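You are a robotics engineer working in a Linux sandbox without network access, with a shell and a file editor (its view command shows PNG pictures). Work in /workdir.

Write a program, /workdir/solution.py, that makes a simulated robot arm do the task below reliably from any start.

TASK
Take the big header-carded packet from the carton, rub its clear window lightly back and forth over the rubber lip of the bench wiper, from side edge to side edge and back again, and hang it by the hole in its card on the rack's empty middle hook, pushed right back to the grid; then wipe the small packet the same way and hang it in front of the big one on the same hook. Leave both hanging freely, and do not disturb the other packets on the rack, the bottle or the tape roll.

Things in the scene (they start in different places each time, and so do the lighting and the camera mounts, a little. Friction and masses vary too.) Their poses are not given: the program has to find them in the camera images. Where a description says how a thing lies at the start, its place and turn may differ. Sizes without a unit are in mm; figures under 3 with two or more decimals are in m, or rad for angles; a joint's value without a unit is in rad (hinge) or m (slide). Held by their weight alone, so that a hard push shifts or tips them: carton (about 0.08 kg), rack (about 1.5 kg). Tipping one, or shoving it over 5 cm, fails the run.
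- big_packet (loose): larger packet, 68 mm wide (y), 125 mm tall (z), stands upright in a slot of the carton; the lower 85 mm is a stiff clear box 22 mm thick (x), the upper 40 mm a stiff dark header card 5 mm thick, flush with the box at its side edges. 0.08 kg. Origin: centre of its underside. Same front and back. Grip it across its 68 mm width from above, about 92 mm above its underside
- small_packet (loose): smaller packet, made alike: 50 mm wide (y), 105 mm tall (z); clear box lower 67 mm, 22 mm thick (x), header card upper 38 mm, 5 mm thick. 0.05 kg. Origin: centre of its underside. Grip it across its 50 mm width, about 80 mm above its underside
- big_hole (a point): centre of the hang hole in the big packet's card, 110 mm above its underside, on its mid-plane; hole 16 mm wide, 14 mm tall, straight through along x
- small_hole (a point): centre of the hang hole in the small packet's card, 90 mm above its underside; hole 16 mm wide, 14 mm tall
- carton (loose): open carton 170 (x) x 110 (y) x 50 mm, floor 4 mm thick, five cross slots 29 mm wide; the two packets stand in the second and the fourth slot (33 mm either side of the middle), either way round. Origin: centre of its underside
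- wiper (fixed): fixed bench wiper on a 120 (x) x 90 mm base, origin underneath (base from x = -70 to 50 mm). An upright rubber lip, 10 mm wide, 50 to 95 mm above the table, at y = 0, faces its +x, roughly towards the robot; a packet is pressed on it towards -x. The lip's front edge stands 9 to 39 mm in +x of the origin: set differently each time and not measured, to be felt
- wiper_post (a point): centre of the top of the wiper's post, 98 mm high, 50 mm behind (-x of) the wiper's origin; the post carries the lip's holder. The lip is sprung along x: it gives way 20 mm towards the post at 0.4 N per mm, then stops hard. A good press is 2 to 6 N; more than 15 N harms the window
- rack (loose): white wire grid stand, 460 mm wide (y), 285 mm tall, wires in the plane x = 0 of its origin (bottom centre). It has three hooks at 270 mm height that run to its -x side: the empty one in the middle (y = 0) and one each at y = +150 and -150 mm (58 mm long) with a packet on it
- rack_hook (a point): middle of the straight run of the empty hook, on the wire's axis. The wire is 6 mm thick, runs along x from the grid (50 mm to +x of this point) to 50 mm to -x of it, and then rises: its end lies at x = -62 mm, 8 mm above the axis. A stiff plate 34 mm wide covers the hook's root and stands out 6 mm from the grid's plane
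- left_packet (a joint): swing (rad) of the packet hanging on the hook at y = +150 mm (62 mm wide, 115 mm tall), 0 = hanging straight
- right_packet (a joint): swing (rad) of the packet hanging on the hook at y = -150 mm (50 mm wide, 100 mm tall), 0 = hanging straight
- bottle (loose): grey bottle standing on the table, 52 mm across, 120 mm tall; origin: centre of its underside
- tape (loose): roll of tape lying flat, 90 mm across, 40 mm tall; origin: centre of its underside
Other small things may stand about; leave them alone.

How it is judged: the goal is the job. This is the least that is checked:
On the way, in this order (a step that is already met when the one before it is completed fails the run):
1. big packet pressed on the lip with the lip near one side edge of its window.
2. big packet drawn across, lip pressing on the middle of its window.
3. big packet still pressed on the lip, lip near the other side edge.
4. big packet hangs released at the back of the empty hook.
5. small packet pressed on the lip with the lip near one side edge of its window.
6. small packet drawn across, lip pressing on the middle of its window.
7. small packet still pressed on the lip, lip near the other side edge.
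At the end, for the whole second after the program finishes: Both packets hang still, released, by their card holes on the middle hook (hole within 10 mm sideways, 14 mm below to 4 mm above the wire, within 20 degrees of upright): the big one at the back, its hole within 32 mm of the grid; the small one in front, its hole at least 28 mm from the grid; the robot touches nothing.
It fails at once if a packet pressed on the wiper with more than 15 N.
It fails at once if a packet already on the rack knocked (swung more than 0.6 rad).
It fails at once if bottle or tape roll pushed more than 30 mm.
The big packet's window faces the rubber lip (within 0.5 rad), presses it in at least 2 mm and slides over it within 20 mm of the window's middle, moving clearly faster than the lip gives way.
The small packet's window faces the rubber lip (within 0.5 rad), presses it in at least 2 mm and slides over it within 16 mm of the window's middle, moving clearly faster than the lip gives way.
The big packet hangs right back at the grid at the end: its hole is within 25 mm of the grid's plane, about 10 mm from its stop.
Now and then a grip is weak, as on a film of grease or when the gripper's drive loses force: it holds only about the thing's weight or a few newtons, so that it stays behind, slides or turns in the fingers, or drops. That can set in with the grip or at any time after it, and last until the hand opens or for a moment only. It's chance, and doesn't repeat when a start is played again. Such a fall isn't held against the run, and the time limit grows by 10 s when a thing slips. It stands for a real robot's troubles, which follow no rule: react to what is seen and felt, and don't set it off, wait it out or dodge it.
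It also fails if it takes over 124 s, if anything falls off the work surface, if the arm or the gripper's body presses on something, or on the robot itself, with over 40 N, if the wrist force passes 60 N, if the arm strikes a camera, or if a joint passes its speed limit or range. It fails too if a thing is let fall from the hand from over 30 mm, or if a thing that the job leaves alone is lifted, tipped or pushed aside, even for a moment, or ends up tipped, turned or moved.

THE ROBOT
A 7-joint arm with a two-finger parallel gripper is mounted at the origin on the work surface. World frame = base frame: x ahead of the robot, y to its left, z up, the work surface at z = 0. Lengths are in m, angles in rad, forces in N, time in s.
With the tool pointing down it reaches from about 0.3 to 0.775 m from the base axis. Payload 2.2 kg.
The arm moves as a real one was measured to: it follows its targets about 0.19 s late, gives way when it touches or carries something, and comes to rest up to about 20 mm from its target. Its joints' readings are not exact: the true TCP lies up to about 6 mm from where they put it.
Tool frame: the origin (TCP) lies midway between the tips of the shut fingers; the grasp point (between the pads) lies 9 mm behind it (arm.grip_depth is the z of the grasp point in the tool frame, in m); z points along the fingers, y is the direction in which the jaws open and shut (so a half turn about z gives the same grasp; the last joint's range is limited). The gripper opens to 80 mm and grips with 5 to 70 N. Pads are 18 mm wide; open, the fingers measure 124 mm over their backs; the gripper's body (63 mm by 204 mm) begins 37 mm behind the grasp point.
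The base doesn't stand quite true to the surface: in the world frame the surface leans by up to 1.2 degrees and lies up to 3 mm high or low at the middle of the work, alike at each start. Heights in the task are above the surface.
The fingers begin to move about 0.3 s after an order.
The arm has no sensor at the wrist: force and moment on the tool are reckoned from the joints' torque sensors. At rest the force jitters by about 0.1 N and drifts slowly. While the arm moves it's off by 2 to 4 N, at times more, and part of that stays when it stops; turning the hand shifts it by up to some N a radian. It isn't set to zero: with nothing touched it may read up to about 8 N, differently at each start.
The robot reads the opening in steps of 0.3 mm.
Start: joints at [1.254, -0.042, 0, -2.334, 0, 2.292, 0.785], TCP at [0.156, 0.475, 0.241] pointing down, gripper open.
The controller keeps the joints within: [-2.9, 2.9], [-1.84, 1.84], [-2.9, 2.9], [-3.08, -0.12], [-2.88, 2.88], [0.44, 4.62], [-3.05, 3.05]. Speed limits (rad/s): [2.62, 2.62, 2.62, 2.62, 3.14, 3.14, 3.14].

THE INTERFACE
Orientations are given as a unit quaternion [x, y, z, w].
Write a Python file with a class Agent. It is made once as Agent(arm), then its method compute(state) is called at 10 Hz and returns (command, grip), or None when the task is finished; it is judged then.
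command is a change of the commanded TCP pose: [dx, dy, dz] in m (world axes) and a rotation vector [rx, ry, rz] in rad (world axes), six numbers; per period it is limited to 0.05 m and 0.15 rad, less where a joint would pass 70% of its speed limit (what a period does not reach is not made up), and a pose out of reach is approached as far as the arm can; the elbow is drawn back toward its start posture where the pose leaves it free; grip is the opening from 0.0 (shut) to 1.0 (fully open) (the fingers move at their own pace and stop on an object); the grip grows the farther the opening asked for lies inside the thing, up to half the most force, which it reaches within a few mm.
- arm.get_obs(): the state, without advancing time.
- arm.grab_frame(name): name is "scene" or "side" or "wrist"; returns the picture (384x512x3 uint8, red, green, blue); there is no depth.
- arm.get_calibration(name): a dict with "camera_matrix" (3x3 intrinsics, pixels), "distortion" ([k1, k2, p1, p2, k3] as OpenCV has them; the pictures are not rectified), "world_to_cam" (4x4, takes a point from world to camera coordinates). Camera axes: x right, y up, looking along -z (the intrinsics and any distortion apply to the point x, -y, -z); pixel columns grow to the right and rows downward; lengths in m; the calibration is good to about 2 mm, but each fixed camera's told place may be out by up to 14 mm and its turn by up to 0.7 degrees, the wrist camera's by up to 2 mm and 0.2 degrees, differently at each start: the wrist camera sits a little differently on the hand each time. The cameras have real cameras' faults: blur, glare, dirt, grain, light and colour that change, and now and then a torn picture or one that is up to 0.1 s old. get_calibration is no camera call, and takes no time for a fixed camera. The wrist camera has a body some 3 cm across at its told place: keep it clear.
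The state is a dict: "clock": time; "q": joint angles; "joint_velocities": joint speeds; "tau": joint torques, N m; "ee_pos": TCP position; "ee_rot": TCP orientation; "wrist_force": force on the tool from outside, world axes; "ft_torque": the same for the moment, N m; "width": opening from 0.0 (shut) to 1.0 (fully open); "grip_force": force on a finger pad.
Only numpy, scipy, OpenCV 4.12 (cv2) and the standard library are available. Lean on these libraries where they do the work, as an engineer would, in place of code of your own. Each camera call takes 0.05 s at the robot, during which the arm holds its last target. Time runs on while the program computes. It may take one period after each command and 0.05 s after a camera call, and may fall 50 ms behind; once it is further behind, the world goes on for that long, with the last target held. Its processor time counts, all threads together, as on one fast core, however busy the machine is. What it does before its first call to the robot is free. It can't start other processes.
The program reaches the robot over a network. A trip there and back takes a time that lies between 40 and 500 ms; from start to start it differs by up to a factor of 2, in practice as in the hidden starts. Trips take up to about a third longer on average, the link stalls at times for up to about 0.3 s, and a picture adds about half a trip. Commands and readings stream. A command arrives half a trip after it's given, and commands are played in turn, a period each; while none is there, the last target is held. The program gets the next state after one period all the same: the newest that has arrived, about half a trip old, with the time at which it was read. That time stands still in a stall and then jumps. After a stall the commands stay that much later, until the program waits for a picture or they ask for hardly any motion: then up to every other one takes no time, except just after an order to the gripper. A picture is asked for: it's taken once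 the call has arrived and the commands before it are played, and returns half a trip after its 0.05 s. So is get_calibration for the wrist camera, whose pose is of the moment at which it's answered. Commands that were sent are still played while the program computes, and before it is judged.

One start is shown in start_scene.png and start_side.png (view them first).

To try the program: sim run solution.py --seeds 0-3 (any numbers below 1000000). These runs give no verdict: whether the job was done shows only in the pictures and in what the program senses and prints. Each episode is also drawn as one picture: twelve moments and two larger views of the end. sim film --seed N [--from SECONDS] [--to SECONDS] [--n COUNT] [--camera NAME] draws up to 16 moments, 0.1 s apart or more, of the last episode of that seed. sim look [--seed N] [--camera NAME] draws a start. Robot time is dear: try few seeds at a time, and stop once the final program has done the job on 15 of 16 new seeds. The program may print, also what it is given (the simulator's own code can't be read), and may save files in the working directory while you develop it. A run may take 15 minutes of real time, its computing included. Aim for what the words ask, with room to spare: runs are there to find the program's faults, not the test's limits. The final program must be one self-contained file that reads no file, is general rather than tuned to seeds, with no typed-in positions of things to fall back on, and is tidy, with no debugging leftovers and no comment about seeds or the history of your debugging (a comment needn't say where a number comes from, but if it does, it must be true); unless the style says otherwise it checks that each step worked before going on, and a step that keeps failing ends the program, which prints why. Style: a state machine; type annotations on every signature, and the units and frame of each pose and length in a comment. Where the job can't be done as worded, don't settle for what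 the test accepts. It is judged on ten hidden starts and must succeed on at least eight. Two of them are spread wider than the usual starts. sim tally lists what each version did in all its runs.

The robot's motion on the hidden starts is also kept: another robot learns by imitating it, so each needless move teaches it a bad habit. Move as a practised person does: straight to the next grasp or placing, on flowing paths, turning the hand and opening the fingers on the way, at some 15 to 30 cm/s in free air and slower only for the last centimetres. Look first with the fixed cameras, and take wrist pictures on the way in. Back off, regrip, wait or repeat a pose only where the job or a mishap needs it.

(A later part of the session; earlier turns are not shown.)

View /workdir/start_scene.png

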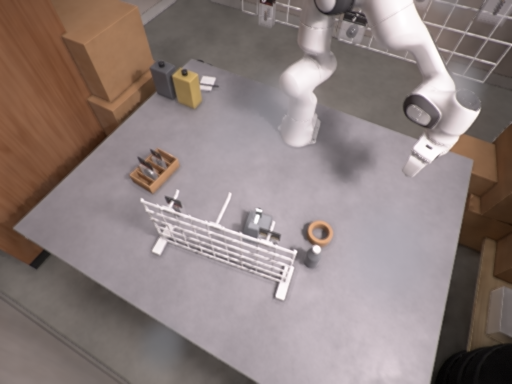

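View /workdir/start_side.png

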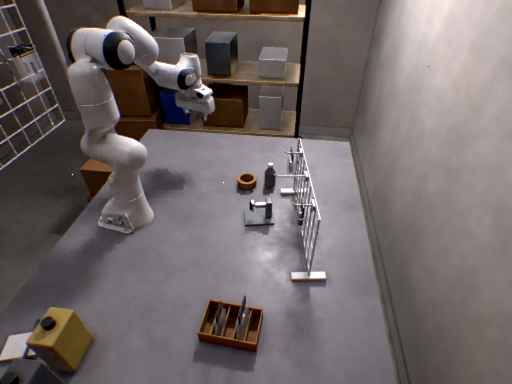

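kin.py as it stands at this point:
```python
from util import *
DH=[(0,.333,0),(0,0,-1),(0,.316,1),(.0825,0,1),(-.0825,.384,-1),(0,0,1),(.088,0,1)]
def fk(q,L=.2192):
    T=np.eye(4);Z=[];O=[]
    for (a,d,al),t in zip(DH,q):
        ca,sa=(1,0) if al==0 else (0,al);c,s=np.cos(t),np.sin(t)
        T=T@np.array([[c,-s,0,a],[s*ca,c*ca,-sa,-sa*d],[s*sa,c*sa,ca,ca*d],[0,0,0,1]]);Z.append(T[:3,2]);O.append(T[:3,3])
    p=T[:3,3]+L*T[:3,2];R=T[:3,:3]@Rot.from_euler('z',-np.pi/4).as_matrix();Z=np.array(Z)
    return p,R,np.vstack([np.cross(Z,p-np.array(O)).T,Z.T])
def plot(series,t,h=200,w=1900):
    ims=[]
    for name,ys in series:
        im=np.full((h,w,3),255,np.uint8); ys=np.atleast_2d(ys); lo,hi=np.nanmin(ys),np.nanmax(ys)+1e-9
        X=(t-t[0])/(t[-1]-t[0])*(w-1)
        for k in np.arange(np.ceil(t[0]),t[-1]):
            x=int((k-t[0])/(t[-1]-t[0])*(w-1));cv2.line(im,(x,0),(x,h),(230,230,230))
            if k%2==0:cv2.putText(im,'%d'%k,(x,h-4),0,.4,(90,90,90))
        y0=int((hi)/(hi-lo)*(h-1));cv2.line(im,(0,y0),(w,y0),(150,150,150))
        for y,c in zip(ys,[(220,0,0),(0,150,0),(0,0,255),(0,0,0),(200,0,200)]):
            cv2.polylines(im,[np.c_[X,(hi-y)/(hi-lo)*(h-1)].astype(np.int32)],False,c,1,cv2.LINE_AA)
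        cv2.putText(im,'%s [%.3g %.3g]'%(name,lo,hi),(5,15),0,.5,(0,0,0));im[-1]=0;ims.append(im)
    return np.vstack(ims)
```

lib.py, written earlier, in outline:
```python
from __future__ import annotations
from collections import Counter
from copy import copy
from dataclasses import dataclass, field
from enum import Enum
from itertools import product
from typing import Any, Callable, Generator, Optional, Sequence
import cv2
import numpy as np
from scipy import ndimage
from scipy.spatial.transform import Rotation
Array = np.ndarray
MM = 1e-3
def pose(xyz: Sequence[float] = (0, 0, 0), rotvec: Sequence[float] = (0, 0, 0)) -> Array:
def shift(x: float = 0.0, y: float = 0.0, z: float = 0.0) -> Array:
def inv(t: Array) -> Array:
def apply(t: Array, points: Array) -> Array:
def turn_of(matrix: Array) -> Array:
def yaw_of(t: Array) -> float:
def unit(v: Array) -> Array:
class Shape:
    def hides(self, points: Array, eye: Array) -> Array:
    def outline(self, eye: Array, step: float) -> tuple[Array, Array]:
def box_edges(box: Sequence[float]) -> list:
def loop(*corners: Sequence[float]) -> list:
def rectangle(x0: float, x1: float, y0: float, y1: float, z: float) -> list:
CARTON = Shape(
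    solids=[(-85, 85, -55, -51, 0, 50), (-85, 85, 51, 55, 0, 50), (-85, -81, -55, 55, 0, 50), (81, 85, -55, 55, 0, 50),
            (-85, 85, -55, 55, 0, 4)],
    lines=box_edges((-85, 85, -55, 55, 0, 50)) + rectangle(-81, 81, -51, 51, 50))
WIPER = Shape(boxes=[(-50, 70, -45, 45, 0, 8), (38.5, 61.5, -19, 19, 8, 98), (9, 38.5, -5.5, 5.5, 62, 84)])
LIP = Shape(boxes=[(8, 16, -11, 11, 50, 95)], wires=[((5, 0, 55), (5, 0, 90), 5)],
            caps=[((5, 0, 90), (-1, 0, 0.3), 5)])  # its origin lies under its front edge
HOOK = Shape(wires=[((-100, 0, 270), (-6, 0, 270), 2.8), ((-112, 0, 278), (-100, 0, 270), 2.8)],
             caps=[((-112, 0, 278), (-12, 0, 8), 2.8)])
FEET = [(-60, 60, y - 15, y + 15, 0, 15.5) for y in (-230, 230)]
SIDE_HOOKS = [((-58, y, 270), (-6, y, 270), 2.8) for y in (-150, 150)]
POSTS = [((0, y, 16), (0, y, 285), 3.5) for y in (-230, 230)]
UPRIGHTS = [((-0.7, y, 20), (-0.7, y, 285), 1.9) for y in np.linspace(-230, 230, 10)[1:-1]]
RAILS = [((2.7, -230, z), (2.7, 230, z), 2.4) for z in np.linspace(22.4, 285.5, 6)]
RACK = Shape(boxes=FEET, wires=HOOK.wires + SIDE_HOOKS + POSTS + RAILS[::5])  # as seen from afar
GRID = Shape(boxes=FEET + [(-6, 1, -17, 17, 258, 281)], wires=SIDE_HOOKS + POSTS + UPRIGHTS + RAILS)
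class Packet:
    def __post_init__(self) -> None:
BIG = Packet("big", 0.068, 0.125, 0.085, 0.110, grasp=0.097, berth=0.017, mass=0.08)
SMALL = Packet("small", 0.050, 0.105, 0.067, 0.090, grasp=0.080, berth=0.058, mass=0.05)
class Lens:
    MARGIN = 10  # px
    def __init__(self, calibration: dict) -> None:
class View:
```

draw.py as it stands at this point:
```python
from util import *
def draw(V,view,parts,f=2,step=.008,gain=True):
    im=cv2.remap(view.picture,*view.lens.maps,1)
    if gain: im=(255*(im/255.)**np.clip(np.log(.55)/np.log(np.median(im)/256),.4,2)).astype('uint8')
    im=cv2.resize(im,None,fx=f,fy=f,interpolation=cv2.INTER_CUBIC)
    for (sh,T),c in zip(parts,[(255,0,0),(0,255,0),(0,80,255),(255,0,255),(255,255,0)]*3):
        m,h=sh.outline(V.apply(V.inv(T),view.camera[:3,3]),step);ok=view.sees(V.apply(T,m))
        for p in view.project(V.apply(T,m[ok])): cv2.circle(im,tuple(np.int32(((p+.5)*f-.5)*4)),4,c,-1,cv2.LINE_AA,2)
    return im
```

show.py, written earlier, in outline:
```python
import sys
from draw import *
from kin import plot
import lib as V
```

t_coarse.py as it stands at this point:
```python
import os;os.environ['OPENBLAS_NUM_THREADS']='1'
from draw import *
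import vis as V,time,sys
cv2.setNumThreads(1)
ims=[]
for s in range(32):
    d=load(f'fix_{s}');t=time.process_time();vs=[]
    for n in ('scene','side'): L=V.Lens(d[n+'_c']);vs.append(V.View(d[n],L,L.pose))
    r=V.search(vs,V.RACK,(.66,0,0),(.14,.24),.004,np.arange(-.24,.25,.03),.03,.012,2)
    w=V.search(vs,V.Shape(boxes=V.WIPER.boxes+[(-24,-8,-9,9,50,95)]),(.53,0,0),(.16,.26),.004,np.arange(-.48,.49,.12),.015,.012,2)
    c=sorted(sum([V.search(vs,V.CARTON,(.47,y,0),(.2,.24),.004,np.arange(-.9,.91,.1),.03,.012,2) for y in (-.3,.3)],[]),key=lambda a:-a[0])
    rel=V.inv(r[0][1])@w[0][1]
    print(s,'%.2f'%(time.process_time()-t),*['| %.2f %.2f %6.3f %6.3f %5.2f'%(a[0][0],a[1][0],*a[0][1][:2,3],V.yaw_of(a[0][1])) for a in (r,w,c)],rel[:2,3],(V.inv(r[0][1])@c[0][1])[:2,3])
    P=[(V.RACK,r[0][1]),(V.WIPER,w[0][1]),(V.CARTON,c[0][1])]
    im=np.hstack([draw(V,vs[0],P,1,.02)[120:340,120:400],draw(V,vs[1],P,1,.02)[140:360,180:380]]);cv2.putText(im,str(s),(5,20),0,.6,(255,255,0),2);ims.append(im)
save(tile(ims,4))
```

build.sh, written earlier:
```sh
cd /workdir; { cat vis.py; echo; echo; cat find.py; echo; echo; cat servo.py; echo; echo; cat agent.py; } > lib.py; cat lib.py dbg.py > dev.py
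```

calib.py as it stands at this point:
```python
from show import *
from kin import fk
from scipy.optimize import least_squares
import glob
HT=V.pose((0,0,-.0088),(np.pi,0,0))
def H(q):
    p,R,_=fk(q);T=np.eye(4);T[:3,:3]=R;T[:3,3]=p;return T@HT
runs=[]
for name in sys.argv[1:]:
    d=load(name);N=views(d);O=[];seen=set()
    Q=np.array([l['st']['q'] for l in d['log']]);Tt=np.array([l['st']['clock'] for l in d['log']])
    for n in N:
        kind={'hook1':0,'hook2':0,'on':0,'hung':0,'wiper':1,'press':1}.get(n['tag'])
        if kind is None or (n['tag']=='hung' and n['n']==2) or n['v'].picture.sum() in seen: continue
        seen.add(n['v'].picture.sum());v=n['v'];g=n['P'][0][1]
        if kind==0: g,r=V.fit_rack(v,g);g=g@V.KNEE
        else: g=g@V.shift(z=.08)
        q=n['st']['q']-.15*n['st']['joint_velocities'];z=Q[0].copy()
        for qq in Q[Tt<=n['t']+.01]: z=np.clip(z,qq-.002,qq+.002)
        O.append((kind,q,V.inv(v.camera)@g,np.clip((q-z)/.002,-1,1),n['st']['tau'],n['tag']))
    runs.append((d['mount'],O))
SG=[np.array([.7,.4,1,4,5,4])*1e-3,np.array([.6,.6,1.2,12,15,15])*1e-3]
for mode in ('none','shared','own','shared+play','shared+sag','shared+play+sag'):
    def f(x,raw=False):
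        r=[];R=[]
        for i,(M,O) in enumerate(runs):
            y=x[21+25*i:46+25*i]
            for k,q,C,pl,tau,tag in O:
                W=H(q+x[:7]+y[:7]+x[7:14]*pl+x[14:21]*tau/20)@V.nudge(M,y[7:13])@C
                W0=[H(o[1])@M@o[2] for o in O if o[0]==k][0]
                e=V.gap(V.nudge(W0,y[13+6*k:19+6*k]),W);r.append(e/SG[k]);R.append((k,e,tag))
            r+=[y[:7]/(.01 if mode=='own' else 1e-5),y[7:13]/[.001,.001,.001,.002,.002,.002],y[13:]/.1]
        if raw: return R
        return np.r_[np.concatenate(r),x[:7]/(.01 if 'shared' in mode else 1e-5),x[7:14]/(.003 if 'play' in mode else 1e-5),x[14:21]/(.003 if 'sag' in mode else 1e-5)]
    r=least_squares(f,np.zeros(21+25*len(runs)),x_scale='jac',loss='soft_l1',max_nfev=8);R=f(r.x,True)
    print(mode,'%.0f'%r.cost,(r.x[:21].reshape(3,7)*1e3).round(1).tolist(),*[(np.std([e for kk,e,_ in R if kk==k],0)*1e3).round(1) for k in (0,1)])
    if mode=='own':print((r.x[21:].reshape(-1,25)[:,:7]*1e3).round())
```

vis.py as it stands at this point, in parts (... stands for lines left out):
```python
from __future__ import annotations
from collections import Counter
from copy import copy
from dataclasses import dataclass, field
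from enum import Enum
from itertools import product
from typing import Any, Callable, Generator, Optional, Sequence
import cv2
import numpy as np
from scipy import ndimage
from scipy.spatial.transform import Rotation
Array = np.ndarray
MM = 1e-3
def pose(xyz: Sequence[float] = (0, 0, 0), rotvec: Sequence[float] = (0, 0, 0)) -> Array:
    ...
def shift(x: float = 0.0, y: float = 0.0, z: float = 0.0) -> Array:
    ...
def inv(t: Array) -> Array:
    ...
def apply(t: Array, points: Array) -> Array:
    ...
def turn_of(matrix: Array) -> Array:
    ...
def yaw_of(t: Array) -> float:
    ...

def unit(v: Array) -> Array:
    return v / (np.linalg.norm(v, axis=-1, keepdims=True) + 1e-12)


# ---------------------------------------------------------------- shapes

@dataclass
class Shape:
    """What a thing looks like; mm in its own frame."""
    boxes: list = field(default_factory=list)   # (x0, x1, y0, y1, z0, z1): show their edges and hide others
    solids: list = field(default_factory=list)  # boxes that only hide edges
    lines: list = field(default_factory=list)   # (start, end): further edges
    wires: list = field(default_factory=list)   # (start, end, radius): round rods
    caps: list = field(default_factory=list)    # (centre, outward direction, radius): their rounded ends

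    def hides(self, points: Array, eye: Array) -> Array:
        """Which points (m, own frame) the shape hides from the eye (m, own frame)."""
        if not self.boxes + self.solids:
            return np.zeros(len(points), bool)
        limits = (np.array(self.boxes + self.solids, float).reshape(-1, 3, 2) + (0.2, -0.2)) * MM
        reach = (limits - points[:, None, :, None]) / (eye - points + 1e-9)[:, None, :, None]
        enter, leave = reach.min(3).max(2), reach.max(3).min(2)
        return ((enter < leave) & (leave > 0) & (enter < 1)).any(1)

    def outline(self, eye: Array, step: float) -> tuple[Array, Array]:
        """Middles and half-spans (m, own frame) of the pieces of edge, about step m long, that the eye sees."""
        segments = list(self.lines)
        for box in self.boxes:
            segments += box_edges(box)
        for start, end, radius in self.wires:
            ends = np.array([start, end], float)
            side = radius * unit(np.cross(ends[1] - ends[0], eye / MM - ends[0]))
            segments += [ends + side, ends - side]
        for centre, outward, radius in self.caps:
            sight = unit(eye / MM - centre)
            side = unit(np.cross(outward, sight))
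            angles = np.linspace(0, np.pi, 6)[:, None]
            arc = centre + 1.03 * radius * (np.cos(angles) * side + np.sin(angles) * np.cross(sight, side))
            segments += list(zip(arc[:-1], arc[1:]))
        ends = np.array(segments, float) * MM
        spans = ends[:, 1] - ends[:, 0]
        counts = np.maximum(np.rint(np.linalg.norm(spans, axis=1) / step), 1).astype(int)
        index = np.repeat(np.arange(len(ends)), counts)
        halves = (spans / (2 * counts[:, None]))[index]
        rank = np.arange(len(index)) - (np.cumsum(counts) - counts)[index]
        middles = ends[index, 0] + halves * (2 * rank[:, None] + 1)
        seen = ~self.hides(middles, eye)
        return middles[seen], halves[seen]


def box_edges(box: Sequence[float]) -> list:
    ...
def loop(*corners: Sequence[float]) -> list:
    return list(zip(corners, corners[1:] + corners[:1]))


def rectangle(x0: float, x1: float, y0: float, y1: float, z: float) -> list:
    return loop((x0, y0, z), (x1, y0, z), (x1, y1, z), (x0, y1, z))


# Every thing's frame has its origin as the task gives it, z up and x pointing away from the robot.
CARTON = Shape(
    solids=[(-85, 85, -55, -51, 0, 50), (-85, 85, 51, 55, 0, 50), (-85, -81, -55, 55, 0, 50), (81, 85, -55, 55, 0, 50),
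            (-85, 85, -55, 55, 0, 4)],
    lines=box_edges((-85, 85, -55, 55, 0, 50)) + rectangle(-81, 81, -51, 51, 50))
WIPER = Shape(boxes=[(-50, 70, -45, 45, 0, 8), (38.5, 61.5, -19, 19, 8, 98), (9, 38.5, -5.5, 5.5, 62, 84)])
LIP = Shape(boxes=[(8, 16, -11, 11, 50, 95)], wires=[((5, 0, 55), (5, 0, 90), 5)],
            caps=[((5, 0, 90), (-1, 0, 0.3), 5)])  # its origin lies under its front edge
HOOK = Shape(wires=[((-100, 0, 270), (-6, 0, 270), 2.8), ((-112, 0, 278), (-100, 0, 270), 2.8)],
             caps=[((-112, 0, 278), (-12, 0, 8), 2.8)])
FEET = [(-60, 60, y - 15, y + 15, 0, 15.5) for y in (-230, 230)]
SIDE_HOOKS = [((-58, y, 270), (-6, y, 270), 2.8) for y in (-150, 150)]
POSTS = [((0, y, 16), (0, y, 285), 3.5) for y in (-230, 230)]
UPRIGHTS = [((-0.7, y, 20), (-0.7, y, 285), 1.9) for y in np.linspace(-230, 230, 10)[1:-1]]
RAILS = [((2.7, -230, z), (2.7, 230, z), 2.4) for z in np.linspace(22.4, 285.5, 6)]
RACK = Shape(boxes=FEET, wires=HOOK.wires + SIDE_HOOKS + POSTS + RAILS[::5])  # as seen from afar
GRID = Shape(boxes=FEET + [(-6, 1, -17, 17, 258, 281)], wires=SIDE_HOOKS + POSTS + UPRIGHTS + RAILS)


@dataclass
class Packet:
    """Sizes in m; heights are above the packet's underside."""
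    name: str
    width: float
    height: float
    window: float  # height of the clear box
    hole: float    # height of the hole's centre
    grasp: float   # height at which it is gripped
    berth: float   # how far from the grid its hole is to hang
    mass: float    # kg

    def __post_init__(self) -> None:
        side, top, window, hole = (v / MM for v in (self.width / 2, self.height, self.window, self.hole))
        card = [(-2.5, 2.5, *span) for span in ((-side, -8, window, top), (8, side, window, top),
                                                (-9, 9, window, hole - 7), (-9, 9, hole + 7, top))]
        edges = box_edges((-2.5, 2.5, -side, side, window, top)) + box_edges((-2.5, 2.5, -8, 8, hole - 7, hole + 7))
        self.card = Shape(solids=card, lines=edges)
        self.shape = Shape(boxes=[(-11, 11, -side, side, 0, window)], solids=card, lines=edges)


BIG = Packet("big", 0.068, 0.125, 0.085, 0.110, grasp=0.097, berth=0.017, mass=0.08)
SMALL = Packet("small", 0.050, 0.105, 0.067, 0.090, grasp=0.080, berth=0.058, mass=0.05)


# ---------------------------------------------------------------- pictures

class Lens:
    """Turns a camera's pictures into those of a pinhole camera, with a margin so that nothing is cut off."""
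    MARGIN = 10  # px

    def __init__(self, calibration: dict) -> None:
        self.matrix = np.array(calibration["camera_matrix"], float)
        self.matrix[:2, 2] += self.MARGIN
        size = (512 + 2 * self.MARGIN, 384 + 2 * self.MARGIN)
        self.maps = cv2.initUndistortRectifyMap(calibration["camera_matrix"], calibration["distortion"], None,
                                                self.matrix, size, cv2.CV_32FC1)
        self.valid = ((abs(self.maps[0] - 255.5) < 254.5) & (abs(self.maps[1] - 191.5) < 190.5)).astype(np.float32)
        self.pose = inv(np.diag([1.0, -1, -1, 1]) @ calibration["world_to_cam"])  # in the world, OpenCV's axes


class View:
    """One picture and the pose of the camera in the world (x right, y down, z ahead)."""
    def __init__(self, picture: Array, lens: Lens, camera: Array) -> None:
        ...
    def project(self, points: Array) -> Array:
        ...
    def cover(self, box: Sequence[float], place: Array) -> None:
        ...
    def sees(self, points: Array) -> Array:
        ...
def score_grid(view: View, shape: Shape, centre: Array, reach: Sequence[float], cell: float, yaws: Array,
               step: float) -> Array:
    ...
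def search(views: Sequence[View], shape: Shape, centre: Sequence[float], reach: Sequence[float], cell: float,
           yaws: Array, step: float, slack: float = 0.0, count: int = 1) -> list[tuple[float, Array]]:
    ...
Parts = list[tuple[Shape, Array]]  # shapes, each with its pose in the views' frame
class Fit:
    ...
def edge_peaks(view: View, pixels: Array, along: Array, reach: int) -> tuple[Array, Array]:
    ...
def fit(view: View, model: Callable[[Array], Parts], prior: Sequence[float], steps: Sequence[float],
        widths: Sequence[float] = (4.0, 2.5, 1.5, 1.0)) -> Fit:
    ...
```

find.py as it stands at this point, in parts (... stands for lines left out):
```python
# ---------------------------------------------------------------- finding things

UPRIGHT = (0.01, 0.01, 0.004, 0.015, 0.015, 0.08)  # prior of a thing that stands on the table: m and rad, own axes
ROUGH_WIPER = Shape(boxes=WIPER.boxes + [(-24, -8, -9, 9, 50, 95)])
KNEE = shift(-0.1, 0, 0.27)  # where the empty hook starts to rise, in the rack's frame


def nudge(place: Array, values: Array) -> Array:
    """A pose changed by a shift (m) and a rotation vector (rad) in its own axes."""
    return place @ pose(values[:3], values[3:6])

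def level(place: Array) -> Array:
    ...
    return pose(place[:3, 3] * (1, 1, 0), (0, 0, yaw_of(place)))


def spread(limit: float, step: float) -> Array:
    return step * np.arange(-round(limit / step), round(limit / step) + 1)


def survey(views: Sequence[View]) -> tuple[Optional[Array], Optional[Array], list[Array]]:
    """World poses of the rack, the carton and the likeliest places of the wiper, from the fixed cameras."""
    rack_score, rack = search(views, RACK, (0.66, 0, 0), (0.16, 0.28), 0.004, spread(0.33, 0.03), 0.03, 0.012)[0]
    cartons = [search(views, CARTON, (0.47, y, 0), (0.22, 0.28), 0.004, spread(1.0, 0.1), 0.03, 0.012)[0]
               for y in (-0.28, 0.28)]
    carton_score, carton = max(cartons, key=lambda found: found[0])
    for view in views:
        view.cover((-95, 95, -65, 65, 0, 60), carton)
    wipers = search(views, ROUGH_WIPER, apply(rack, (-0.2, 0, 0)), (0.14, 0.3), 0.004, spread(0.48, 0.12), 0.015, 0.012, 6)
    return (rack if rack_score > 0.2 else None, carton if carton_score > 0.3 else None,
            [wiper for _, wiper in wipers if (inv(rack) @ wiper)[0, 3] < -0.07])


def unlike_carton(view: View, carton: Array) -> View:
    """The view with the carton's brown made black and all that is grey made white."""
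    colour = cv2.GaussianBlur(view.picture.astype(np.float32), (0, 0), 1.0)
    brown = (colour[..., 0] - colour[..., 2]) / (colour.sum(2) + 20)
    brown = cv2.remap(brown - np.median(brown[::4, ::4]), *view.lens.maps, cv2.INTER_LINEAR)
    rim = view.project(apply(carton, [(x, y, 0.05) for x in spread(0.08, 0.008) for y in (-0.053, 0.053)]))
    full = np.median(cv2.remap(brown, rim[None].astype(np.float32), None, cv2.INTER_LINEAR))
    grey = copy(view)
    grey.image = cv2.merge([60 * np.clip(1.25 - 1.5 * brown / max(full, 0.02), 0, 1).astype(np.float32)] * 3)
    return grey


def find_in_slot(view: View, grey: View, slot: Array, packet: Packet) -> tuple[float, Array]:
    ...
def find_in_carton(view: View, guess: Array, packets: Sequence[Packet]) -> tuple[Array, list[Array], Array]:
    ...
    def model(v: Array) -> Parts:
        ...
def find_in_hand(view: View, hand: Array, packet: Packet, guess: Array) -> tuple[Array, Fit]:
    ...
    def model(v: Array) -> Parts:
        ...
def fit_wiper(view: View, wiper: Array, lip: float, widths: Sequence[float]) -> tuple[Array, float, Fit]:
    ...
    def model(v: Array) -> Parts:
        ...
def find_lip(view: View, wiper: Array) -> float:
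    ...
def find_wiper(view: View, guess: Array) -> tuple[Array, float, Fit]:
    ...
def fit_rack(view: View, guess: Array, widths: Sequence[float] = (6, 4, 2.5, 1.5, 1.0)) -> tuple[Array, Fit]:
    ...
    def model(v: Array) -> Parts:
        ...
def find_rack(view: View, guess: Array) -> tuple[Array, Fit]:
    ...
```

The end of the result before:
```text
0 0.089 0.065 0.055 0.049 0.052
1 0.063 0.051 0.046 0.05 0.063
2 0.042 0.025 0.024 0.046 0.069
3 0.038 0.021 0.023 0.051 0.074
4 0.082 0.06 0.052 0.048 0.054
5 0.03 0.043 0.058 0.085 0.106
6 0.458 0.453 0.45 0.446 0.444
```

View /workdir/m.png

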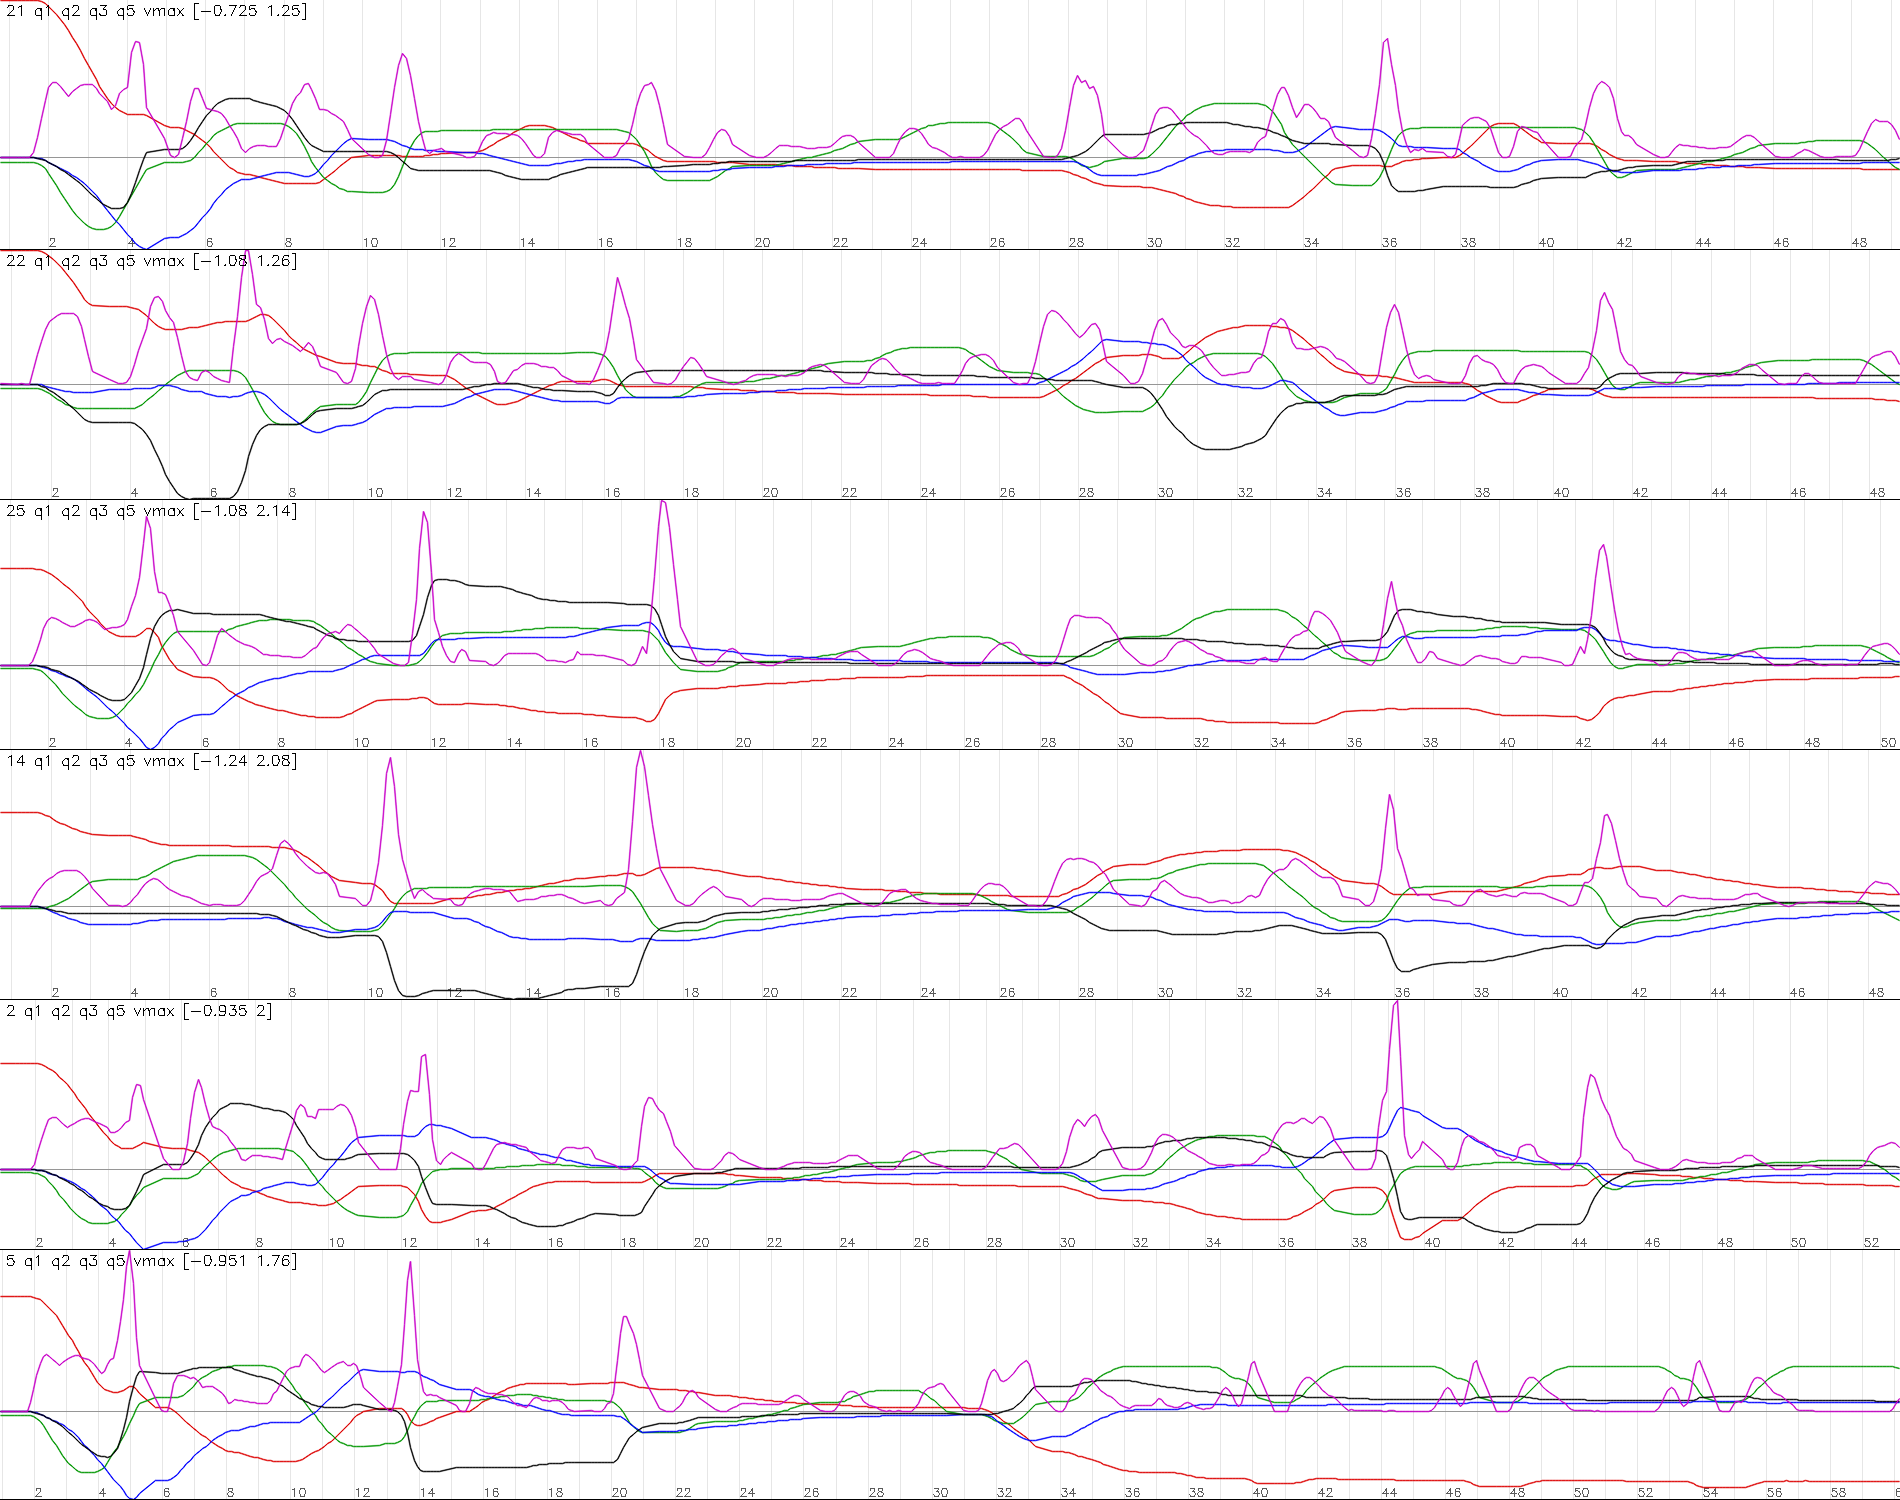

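```bash
cd /workdir; cat > t5.py <<'E'
from kin import *
import lib as V
HT=V.pose((0,0,-.0088),(np.pi,0,0));q0=np.array([1.254,-.042,0,-2.334,0,2.292,.785])
def run(legs):
    q=q0.copy();p,R,_=fk(q);T=np.eye(4);T[:3,:3]=R;T[:3,3]=p;o=[]
    for g in V.flow(T@HT,[(l,.27) for l in legs]):
        g=g@V.inv(HT)
        for it in range(2):
            pp,R,J=fk(q);e=np.r_[g[:3,3]-pp,Rot.from_matrix(g[:3,:3]@R.T).as_rotvec()];Ji=np.linalg.pinv(J);N=np.eye(7)-Ji@J
            q=q+Ji@e+.054*N@((q0-q)*[0,0,1,0,1,0,0])*(it==0)
        o.append(q)
    o=np.array(o);return '%.1fs q2 %.2f q3 %.2f end %.2f v %.1f'%(len(o)/10,o[:,1].min(),o[:,2].min(),o[-1,2],abs(np.diff(o,axis=0)).max()*10)
for r,z,ln in [(.35,.22,1),(.39,.22,1),(.39,.22,0),(.42,.22,0),(.42,.28,0),(.45,.32,0),(.48,.32,0)]:
  out=[]
  for end in [(.38,-.38),(.42,-.2)]:
    a1=np.arctan2(end[1],end[0]);legs=[V.pose((r*np.cos(a),r*np.sin(a),z),(0,0,1.25*(1-u)))@V.lean(.17*u*ln) for u in (.3,.5,.7) for a in [1.25+(a1-1.25)*u]]
    out.append(run(legs+[V.pose((*end,.19))@V.lean(.17)]))
  print(r,z,ln,out)
E
python3 t5.py; OPENBLAS_NUM_THREADS=1 python3 - <<'E'
import re,sys
s=open('/workdir/calib.py').read().replace("('none','shared','own','shared+play','shared+sag','shared+play+sag')","('none','shared','own')").replace("(.01 if 'shared'","(.02 if 'shared'").replace("if kind==0: g,r=V.fit_rack(v,g);g=g@V.KNEE","if kind==0 and n['tag']=='on' and n['n']==1: continue\n        if kind==0:\n            g=g@V.KNEE\n            if abs(V.turn_of(g)[1])>.02: continue").replace("else: g=g@V.shift(z=.08)","elif n['fit']['support'].min()<.4: continue\n        else: g=g@V.shift(z=.08)").replace("or (n['tag']=='hung' and n['n']==2) ","or (n['tag']=='hung' and n['n']==2) ")
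open('/workdir/calib.py','w').write(s)
E
time OPENBLAS_NUM_THREADS=1 python3 calib.py r_21 r_5 r_6 r_22 r_14 r_2 r_30 r_31 r_25
```

```text
0.35 0.22 1 ['3.8s q2 -0.56 q3 -0.83 end -0.73 v 1.2', '3.2s q2 -0.54 q3 -0.65 end -0.62 v 0.7']
0.39 0.22 1 ['3.9s q2 -0.41 q3 -0.81 end -0.70 v 1.0', '3.2s q2 -0.40 q3 -0.65 end -0.63 v 0.5']
0.39 0.22 0 ['3.9s q2 -0.37 q3 -0.77 end -0.67 v 1.1', '3.2s q2 -0.35 q3 -0.65 end -0.63 v 0.6']
0.42 0.22 0 ['3.9s q2 -0.27 q3 -0.74 end -0.66 v 0.9', '3.3s q2 -0.25 q3 -0.65 end -0.62 v 0.5']
0.42 0.28 0 ['4.0s q2 -0.39 q3 -0.79 end -0.69 v 1.1', '3.3s q2 -0.37 q3 -0.67 end -0.65 v 0.6']
0.45 0.32 0 ['4.1s q2 -0.35 q3 -0.78 end -0.69 v 1.1', '3.5s q2 -0.33 q3 -0.67 end -0.65 v 0.6']
0.48 0.32 0 ['4.3s q2 -0.25 q3 -0.73 end -0.64 v 0.9', '3.6s q2 -0.25 q3 -0.64 end -0.62 v 0.6']
none 165 [[-0.0, 0.0, -0.0, 0.0, 0.0, 0.0, 0.0], [-0.0, 0.0, 0.0, -0.0, 0.0, -0.0, 0.0], [0.0, -0.0, -0.0, 0.0, 0.0, 0.0, -0.0]] [0.5 1.3 0.7 1.  1.6 1.7] [0.7 0.7 0.7 3.4 5.7 5.9]
shared 81 [[0.3, 5.8, 2.0, 0.4, 17.5, 4.0, 10.6], [-0.0, 0.0, 0.0, -0.0, -0.0, -0.0, 0.0], [0.0, 0.0, -0.0, -0.0, -0.0, -0.0, -0.0]] [0.4 0.9 0.5 0.8 1.5 1.6] [0.4 0.4 0.7 2.6 5.5 5.7]
own 84 [[-0.0, 0.0, 0.0, 0.0, 0.0, 0.0, 0.0], [-0.0, 0.0, 0.0, -0.0, -0.0, -0.0, 0.0], [0.0, -0.0, -0.0, -0.0, 0.0, 0.0, 0.0]] [0.5 0.8 0.5 0.8 1.5 1.6] [0.4 0.3 0.7 2.6 5.5 5.6]
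[[ 1.  3.  1.  3. 20.  1.  9.]
 [ 0.  4.  3.  8.  8. -2. 17.]
 [ 0. -2.  1. -1. 19.  2.  9.]
 [ 0.  2.  2.  3. 15.  1. 13.]
 [-2.  6.  6.  2. 13.  2. -0.]
 [-0.  1.  3. -0. 18.  8. 11.]
 [ 1.  8. -0.  1. 15. -1. 10.]
 [ 1.  5. -1.  1. 13.  1.  8.]
 [-0.  5.  2. -1. 19.  6.  0.]]

real	4m27.894s
user	4m27.547s
sys	0m0.567s
```

```bash
cd /workdir; cat > t_coarse.py <<'E'
import os;os.environ['OPENBLAS_NUM_THREADS']='1'
from draw import *
import lib as V,time,sys,glob
cv2.setNumThreads(1)
truth={0:(.508,.082),1:(.588,-.148),2:(.454,.024),3:(.554,-.12),4:(.598,.086),5:(.478,.164),6:(.49,.052),7:(.548,.02),8:(.456,-.118),9:(.448,.05),10:(.46,.05),11:(.462,-.022),12:(.454,.14),13:(.58,.01),14:(.52,-.006),15:(.484,.056),16:(.456,-.032),17:(.538,-.112),18:(.554,.004),19:(.56,.034),20:(.6,-.072),21:(.526,.078),22:(.552,-.102),23:(.578,-.104),24:(.49,.026),25:(.608,-.144),26:(.49,.04),27:(.458,.056),28:(.49,.13),29:(.436,-.052),30:(.545,.05),31:(.59,0)}
def one(a):
    s,src=a;vs=[]
    if src=='fix':
        d=load(f'fix_{s}')
        for n in ('scene','side'): L=V.Lens(d[n+'_c']);vs.append(V.View(d[n],L,L.pose))
    else:
        import show;vs=[n['v'] for n in show.views(load(f'{src}_{s}'))[:2]]
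    t=time.process_time();r,c,w=V.survey(vs);t=time.process_time()-t
    e=[np.linalg.norm(k[:2,3]-truth[s]) for k in w];P=[(V.WIPER,k) for k in w[:3]]
    im=np.hstack([draw(V,vs[0],P,2,.012)[280:680,300:800],draw(V,vs[1],P,2,.012)[280:680,380:780]]);cv2.putText(im,str(s),(5,20),0,.6,(255,255,0),2)
    return s,src,t,np.round(e,3),im,getattr(V,'DBG',0)
import multiprocessing as mp
R=mp.Pool(4).map(one,[(s,'fix') for s in range(32)]+[(s,'r') for s in (28,30,31,13,14,25,22,5,6)]+[(s,'c') for s in (1,3,4,11,12)])
for r in R:print(*r[:2],'%.2f'%r[2],r[3],r[5],'BAD' if r[3][0]>.035 else '')
B=[r[4] for r in R if r[3][0]>.035]
if B: save(tile(B[:8],2))
E
python3 t_coarse.py | grep BAD
```

View /workdir/m.png

```text
28 fix 0.30 [0.208 0.002 0.166 0.209 0.086 0.112] 0 BAD
30 fix 0.31 [0.172 0.227 0.039 0.191] 0 BAD
31 fix 0.31 [0.354 0.02  0.339 0.382 0.038 0.048] 0 BAD
28 r 0.31 [0.208 0.002 0.166 0.209 0.086 0.112] 0 BAD
30 r 0.31 [0.172 0.227 0.039 0.191] 0 BAD
31 r 0.32 [0.354 0.02  0.339 0.382 0.038 0.048] 0 BAD
```

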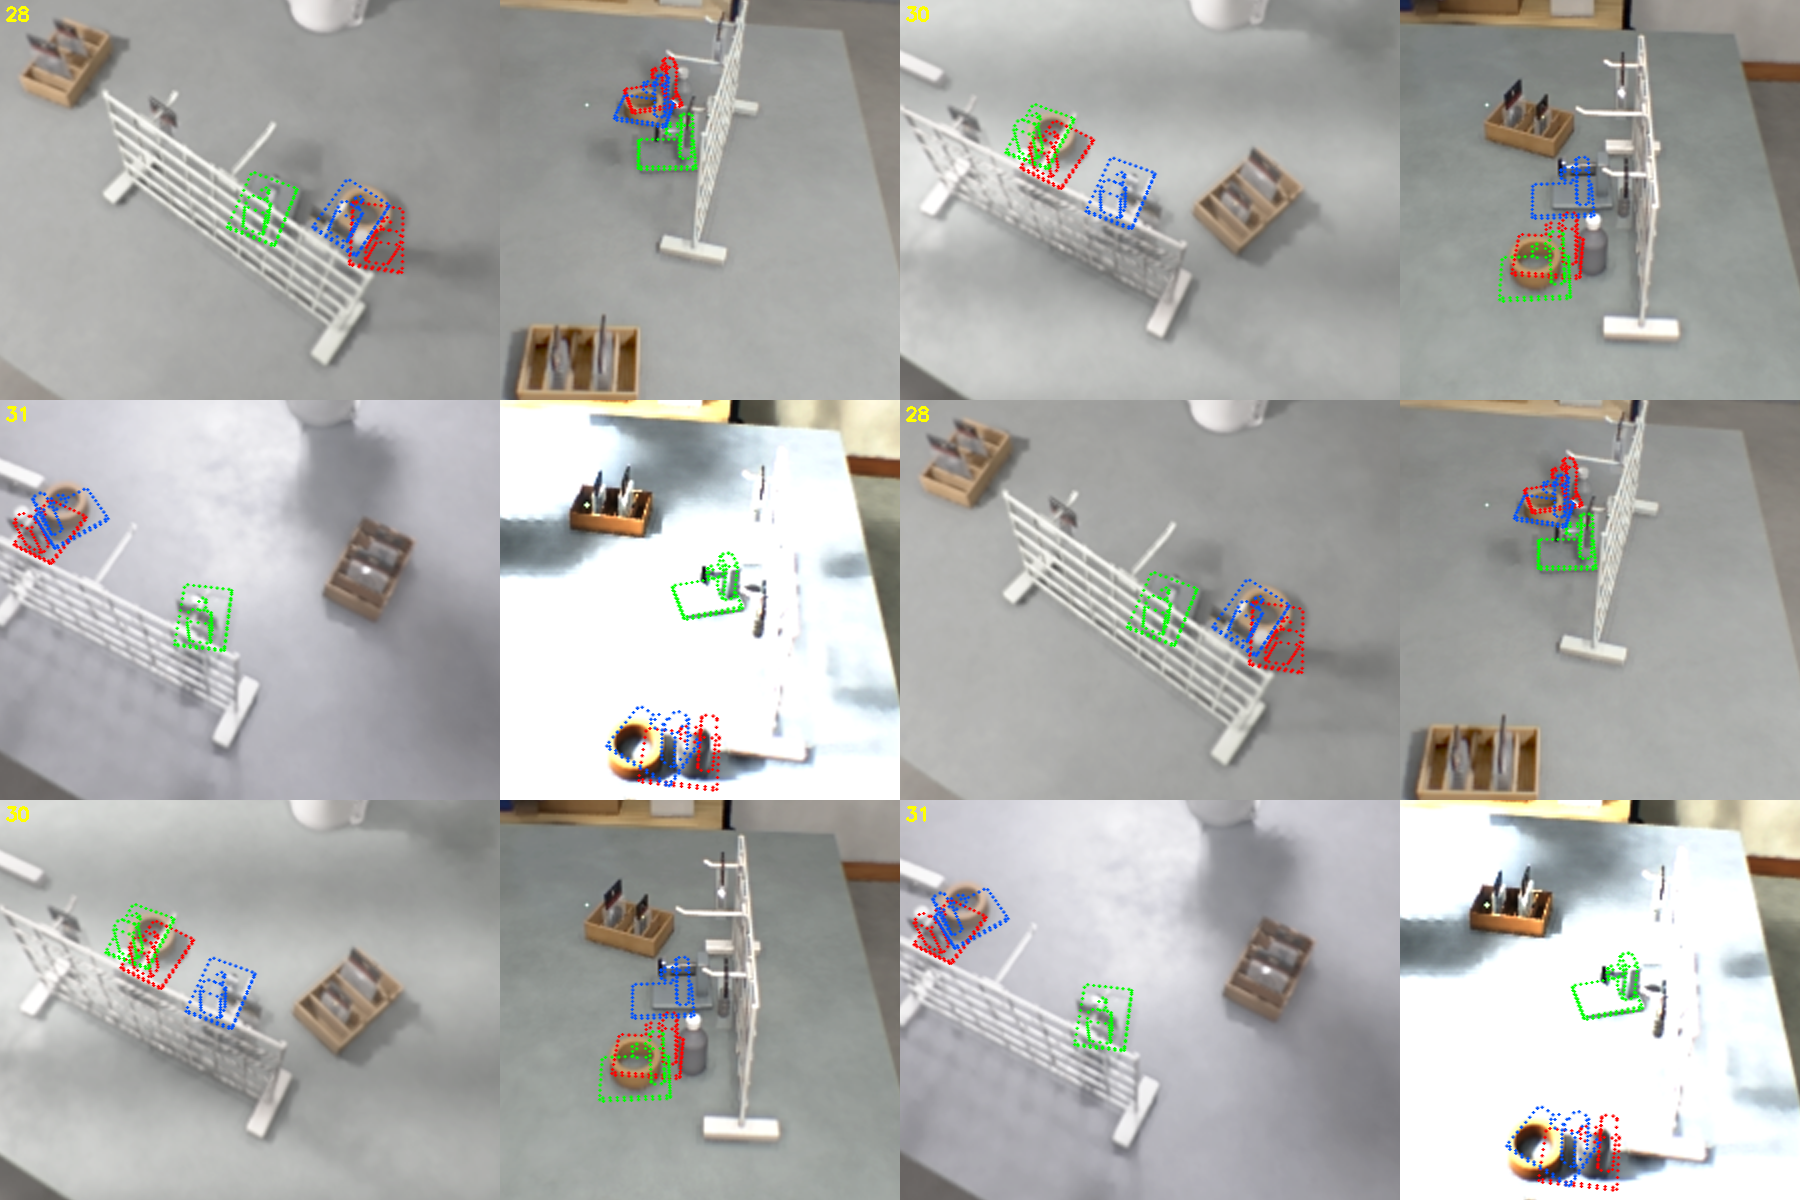

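```bash
cd /workdir; python3 - <<'E'
s=open('vis.py').read()
s=s.replace('''# Every thing's frame''','''def circle(radius: float, z: float) -> list:
    return loop(*((radius * np.cos(a), radius * np.sin(a), z) for a in np.arange(20) * np.pi / 10))


# Every thing's frame''')
s=s.replace('''HOOK = Shape(''','''TAPE = Shape(solids=[(-31, 31, -31, 31, 0, 39)], lines=circle(45, 40) + circle(32, 40) + circle(45, 0))
BOTTLE = Shape(solids=[(-18, 18, -18, 18, 0, 85)], lines=circle(26, 0) + circle(13, 120),
               wires=[((0, 0, 0), (0, 0, 85), 26), ((0, 0, 100), (0, 0, 120), 13)])
HOOK = Shape(''')
open('vis.py','w').write(s)
s=open('find.py').read()
a=s.index("def survey");b=s.index("def unlike_carton")
s=s[:a]+'''@dataclass
class Layout:
    """Rough world poses of the things on the table."""
    rack: Array
    carton: Array
    tape: Array
    bottle: Array
    wipers: list[Array]  # the likeliest first


def find_layout(views: Sequence[View]) -> Optional[Layout]:
    """Searches the arm's reach in the fixed cameras' pictures, blanking out each thing once it is found."""
    cell, slack, square = 0.004, 0.012, np.zeros(1)
    rack_score, rack = search(views, RACK, (0.66, 0, 0), (0.16, 0.28), cell, spread(0.33, 0.03), 0.03, slack)[0]
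    cartons = [search(views, CARTON, (0.47, y, 0), (0.22, 0.28), cell, spread(1.0, 0.1), 0.03, slack)[0] for y in (-0.28, 0.28)]
    carton_score, carton = max(cartons, key=lambda found: found[0])
    for view in views:
        view.cover((-95, 95, -65, 65, 0, 60), carton)
    ts, tape = search(views, TAPE, (0.5, 0, 0), (0.22, 0.56), cell, square, 0.014, slack)[0]
    for view in views:
        view.cover((-42, 42, -42, 42, 0, 40), tape)
    bs, bottle = search(views, BOTTLE, tape[:3, 3], (0.16, 0.12), cell, square, 0.012, slack)[0]
    for view in views:
        view.cover((-26, 26, -26, 26, 0, 100), bottle)
    wipers = []
    for front in (-14, -24, -34):
        shape = Shape(boxes=WIPER.boxes + [(front, front + 16, -9, 9, 50, 95)])
        wipers += search(views, shape, apply(rack, (-0.2, 0, 0)), (0.14, 0.3), cell, spread(0.48, 0.12), 0.015, slack, 4)
    distinct: list[Array] = []
    sc=[]
    for _, wiper in sorted(wipers, key=lambda found: -found[0]):
        if (inv(rack) @ wiper)[0, 3] < -0.07 and all(np.linalg.norm((wiper - other)[:2, 3]) > 0.04 for other in distinct):
            distinct.append(wiper); sc.append(_)
    global DBG; DBG=np.round([ts,bs,*sc[:2]],2), (inv(distinct[0])@tape)[:2,3].round(3),(inv(tape)@bottle)[:2,3].round(3)
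    return Layout(rack, carton, tape, bottle, distinct) if rack_score > 0.2 and carton_score > 0.3 and distinct else None


'''+s[b:]
s=s.replace("ROUGH_WIPER = Shape(boxes=WIPER.boxes + [(-24, -8, -9, 9, 50, 95)])\n","")
open('find.py','w').write(s)
E
sed -i 's/r,c,w=V.survey(vs)/lay=V.find_layout(vs);w=lay.wipers/; s/P=\[(V.WIPER,k) for k in w\[:3\]\]/P=[(V.WIPER,k) for k in w[:2]]+[(V.TAPE,lay.tape),(V.BOTTLE,lay.bottle)]/; s/r\[3\],r\[5\]/r[3][:2],*r[5]/' t_coarse.py; sh build.sh; python3 t_coarse.py
```

```text
0 fix 0.42 [0.004 0.042] [0.76 0.43 0.29 0.18] [-0.04   0.172] [ 0.106 -0.018] 
1 fix 0.40 [0.011 0.039] [0.73 0.46 0.28 0.16] [-0.077 -0.166] [ 0.088 -0.014] 
2 fix 0.40 [0.003 0.124] [0.81 0.46 0.4  0.17] [-0.061  0.269] [ 0.11  -0.018] 
3 fix 0.44 [0.004 0.069] [0.73 0.49 0.26 0.18] [-0.104 -0.176] [0.092 0.016] 
4 fix 0.41 [0.004 0.296] [0.68 0.46 0.21 0.14] [-0.127  0.242] [0.108 0.034] 
5 fix 0.41 [0.003 0.046] [0.66 0.38 0.28 0.17] [-0.056  0.181] [0.098 0.004] 
6 fix 0.43 [0.002 0.043] [0.76 0.53 0.33 0.2 ] [-0.1   -0.342] [ 0.088 -0.004] 
7 fix 0.40 [0.01  0.069] [0.69 0.4  0.31 0.19] [-0.105  0.261] [ 0.106 -0.014] 
8 fix 0.40 [0.004 0.058] [0.73 0.43 0.35 0.21] [ 0.081 -0.176] [ 0.088 -0.018] 
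9 fix 0.42 [0.005 0.086] [0.65 0.45 0.33 0.17] [ 0.105 -0.289] [ 0.094 -0.012] 
10 fix 0.40 [0.003 0.07 ] [0.55 0.4  0.27 0.19] [ 0.042 -0.388] [0.092 0.002] 
11 fix 0.40 [0.004 0.136] [0.7  0.36 0.23 0.16] [-0.09 -0.2 ] [0.108 0.006] 
12 fix 0.40 [0.003 0.043] [0.77 0.58 0.23 0.19] [-0.072 -0.457] [0.096 0.038] 
13 fix 0.39 [0.009 0.099] [0.79 0.6  0.24 0.18] [-0.062  0.271] [ 0.104 -0.012] 
14 fix 0.39 [0.008 0.08 ] [0.63 0.36 0.18 0.14] [ 0.054 -0.269] [0.092 0.008] 
15 fix 0.40 [0.008 0.035] [0.62 0.51 0.33 0.2 ] [0.08  0.234] [ 0.098 -0.018] 
16 fix 0.39 [0.004 0.108] [0.7  0.55 0.27 0.21] [-0.056  0.43 ] [ 0.108 -0.024] 
17 fix 0.39 [0.003 0.052] [0.74 0.49 0.32 0.2 ] [-0.111 -0.132] [ 0.098 -0.02 ] 
18 fix 0.39 [0.006 0.043] [0.68 0.46 0.2  0.17] [-0.097 -0.283] [0.108 0.01 ] 
19 fix 0.39 [0.002] [0.72 0.32 0.23] [-0.029  0.156] [ 0.082 -0.048] 
20 fix 0.39 [0.012 0.344] [0.76 0.41 0.26 0.18] [-0.098  0.308] [ 0.096 -0.05 ] 
21 fix 0.40 [0.001 0.084] [0.68 0.49 0.29 0.18] [-0.012  0.167] [ 0.092 -0.03 ] 
22 fix 0.40 [0.003 0.146] [0.78 0.48 0.27 0.16] [-0.022 -0.139] [0.1   0.002] 
23 fix 0.41 [0.003 0.044] [0.6  0.36 0.34 0.22] [-0.011 -0.275] [ 0.104 -0.016] 
24 fix 0.38 [0.02  0.111] [0.78 0.45 0.33 0.18] [ 0.006 -0.368] [0.09 0.01] 
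25 fix 0.37 [0.021 0.048] [0.71 0.45 0.25 0.16] [0.107 0.53 ] [0.098 0.016] 
26 fix 0.39 [0.    0.305] [0.74 0.35 0.24 0.17] [ 0.026 -0.303] [0.1   0.014] 
27 fix 0.38 [0.004 0.151] [0.7  0.31 0.23 0.18] [-0.05  -0.324] [ 0.096 -0.012] 
28 fix 0.37 [0.    0.215] [0.67 0.25 0.19 0.17] [-0.023  0.166] [ 0.072 -0.05 ] 
29 fix 0.40 [0.006 0.038] [0.75 0.57 0.36 0.28] [ 0.009 -0.275] [0.106 0.02 ] 
30 fix 0.40 [0.234 0.015] [0.7  0.44 0.18 0.17] [-0.119  0.016] [0.104 0.02 ] BAD
31 fix 0.39 [0.02  0.042] [0.73 0.41 0.22 0.17] [-0.201 -0.311] [ 0.092 -0.004] 
28 r 0.40 [0.    0.215] [0.67 0.25 0.19 0.17] [-0.023  0.166] [ 0.072 -0.05 ] 
30 r 0.39 [0.234 0.015] [0.7  0.44 0.18 0.17] [-0.119  0.016] [0.104 0.02 ] BAD
31 r 0.42 [0.02  0.042] [0.73 0.41 0.22 0.17] [-0.201 -0.311] [ 0.092 -0.004] 
13 r 0.40 [0.009 0.099] [0.79 0.6  0.24 0.18] [-0.062  0.271] [ 0.104 -0.012] 
14 r 0.43 [0.008 0.08 ] [0.63 0.36 0.18 0.14] [ 0.054 -0.269] [0.092 0.008] 
25 r 0.41 [0.021 0.048] [0.71 0.45 0.25 0.16] [0.107 0.53 ] [0.098 0.016] 
22 r 0.39 [0.003 0.146] [0.78 0.48 0.27 0.16] [-0.022 -0.139] [0.1   0.002] 
5 r 0.40 [0.003 0.046] [0.66 0.38 0.28 0.17] [-0.056  0.181] [0.098 0.004] 
6 r 0.40 [0.002 0.043] [0.76 0.53 0.33 0.2 ] [-0.1   -0.342] [ 0.088 -0.004] 
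1 c 0.40 [0.011 0.039] [0.73 0.46 0.28 0.16] [-0.077 -0.166] [ 0.088 -0.014] 
3 c 0.41 [0.004 0.069] [0.73 0.49 0.26 0.18] [-0.104 -0.176] [0.092 0.016] 
4 c 0.40 [0.004 0.296] [0.68 0.46 0.21 0.14] [-0.127  0.242] [0.108 0.034] 
11 c 0.39 [0.004 0.136] [0.7  0.36 0.23 0.16] [-0.09 -0.2 ] [0.108 0.006] 
12 c 0.40 [0.003 0.043] [0.77 0.58 0.23 0.19] [-0.072 -0.457] [0.096 0.038]
```

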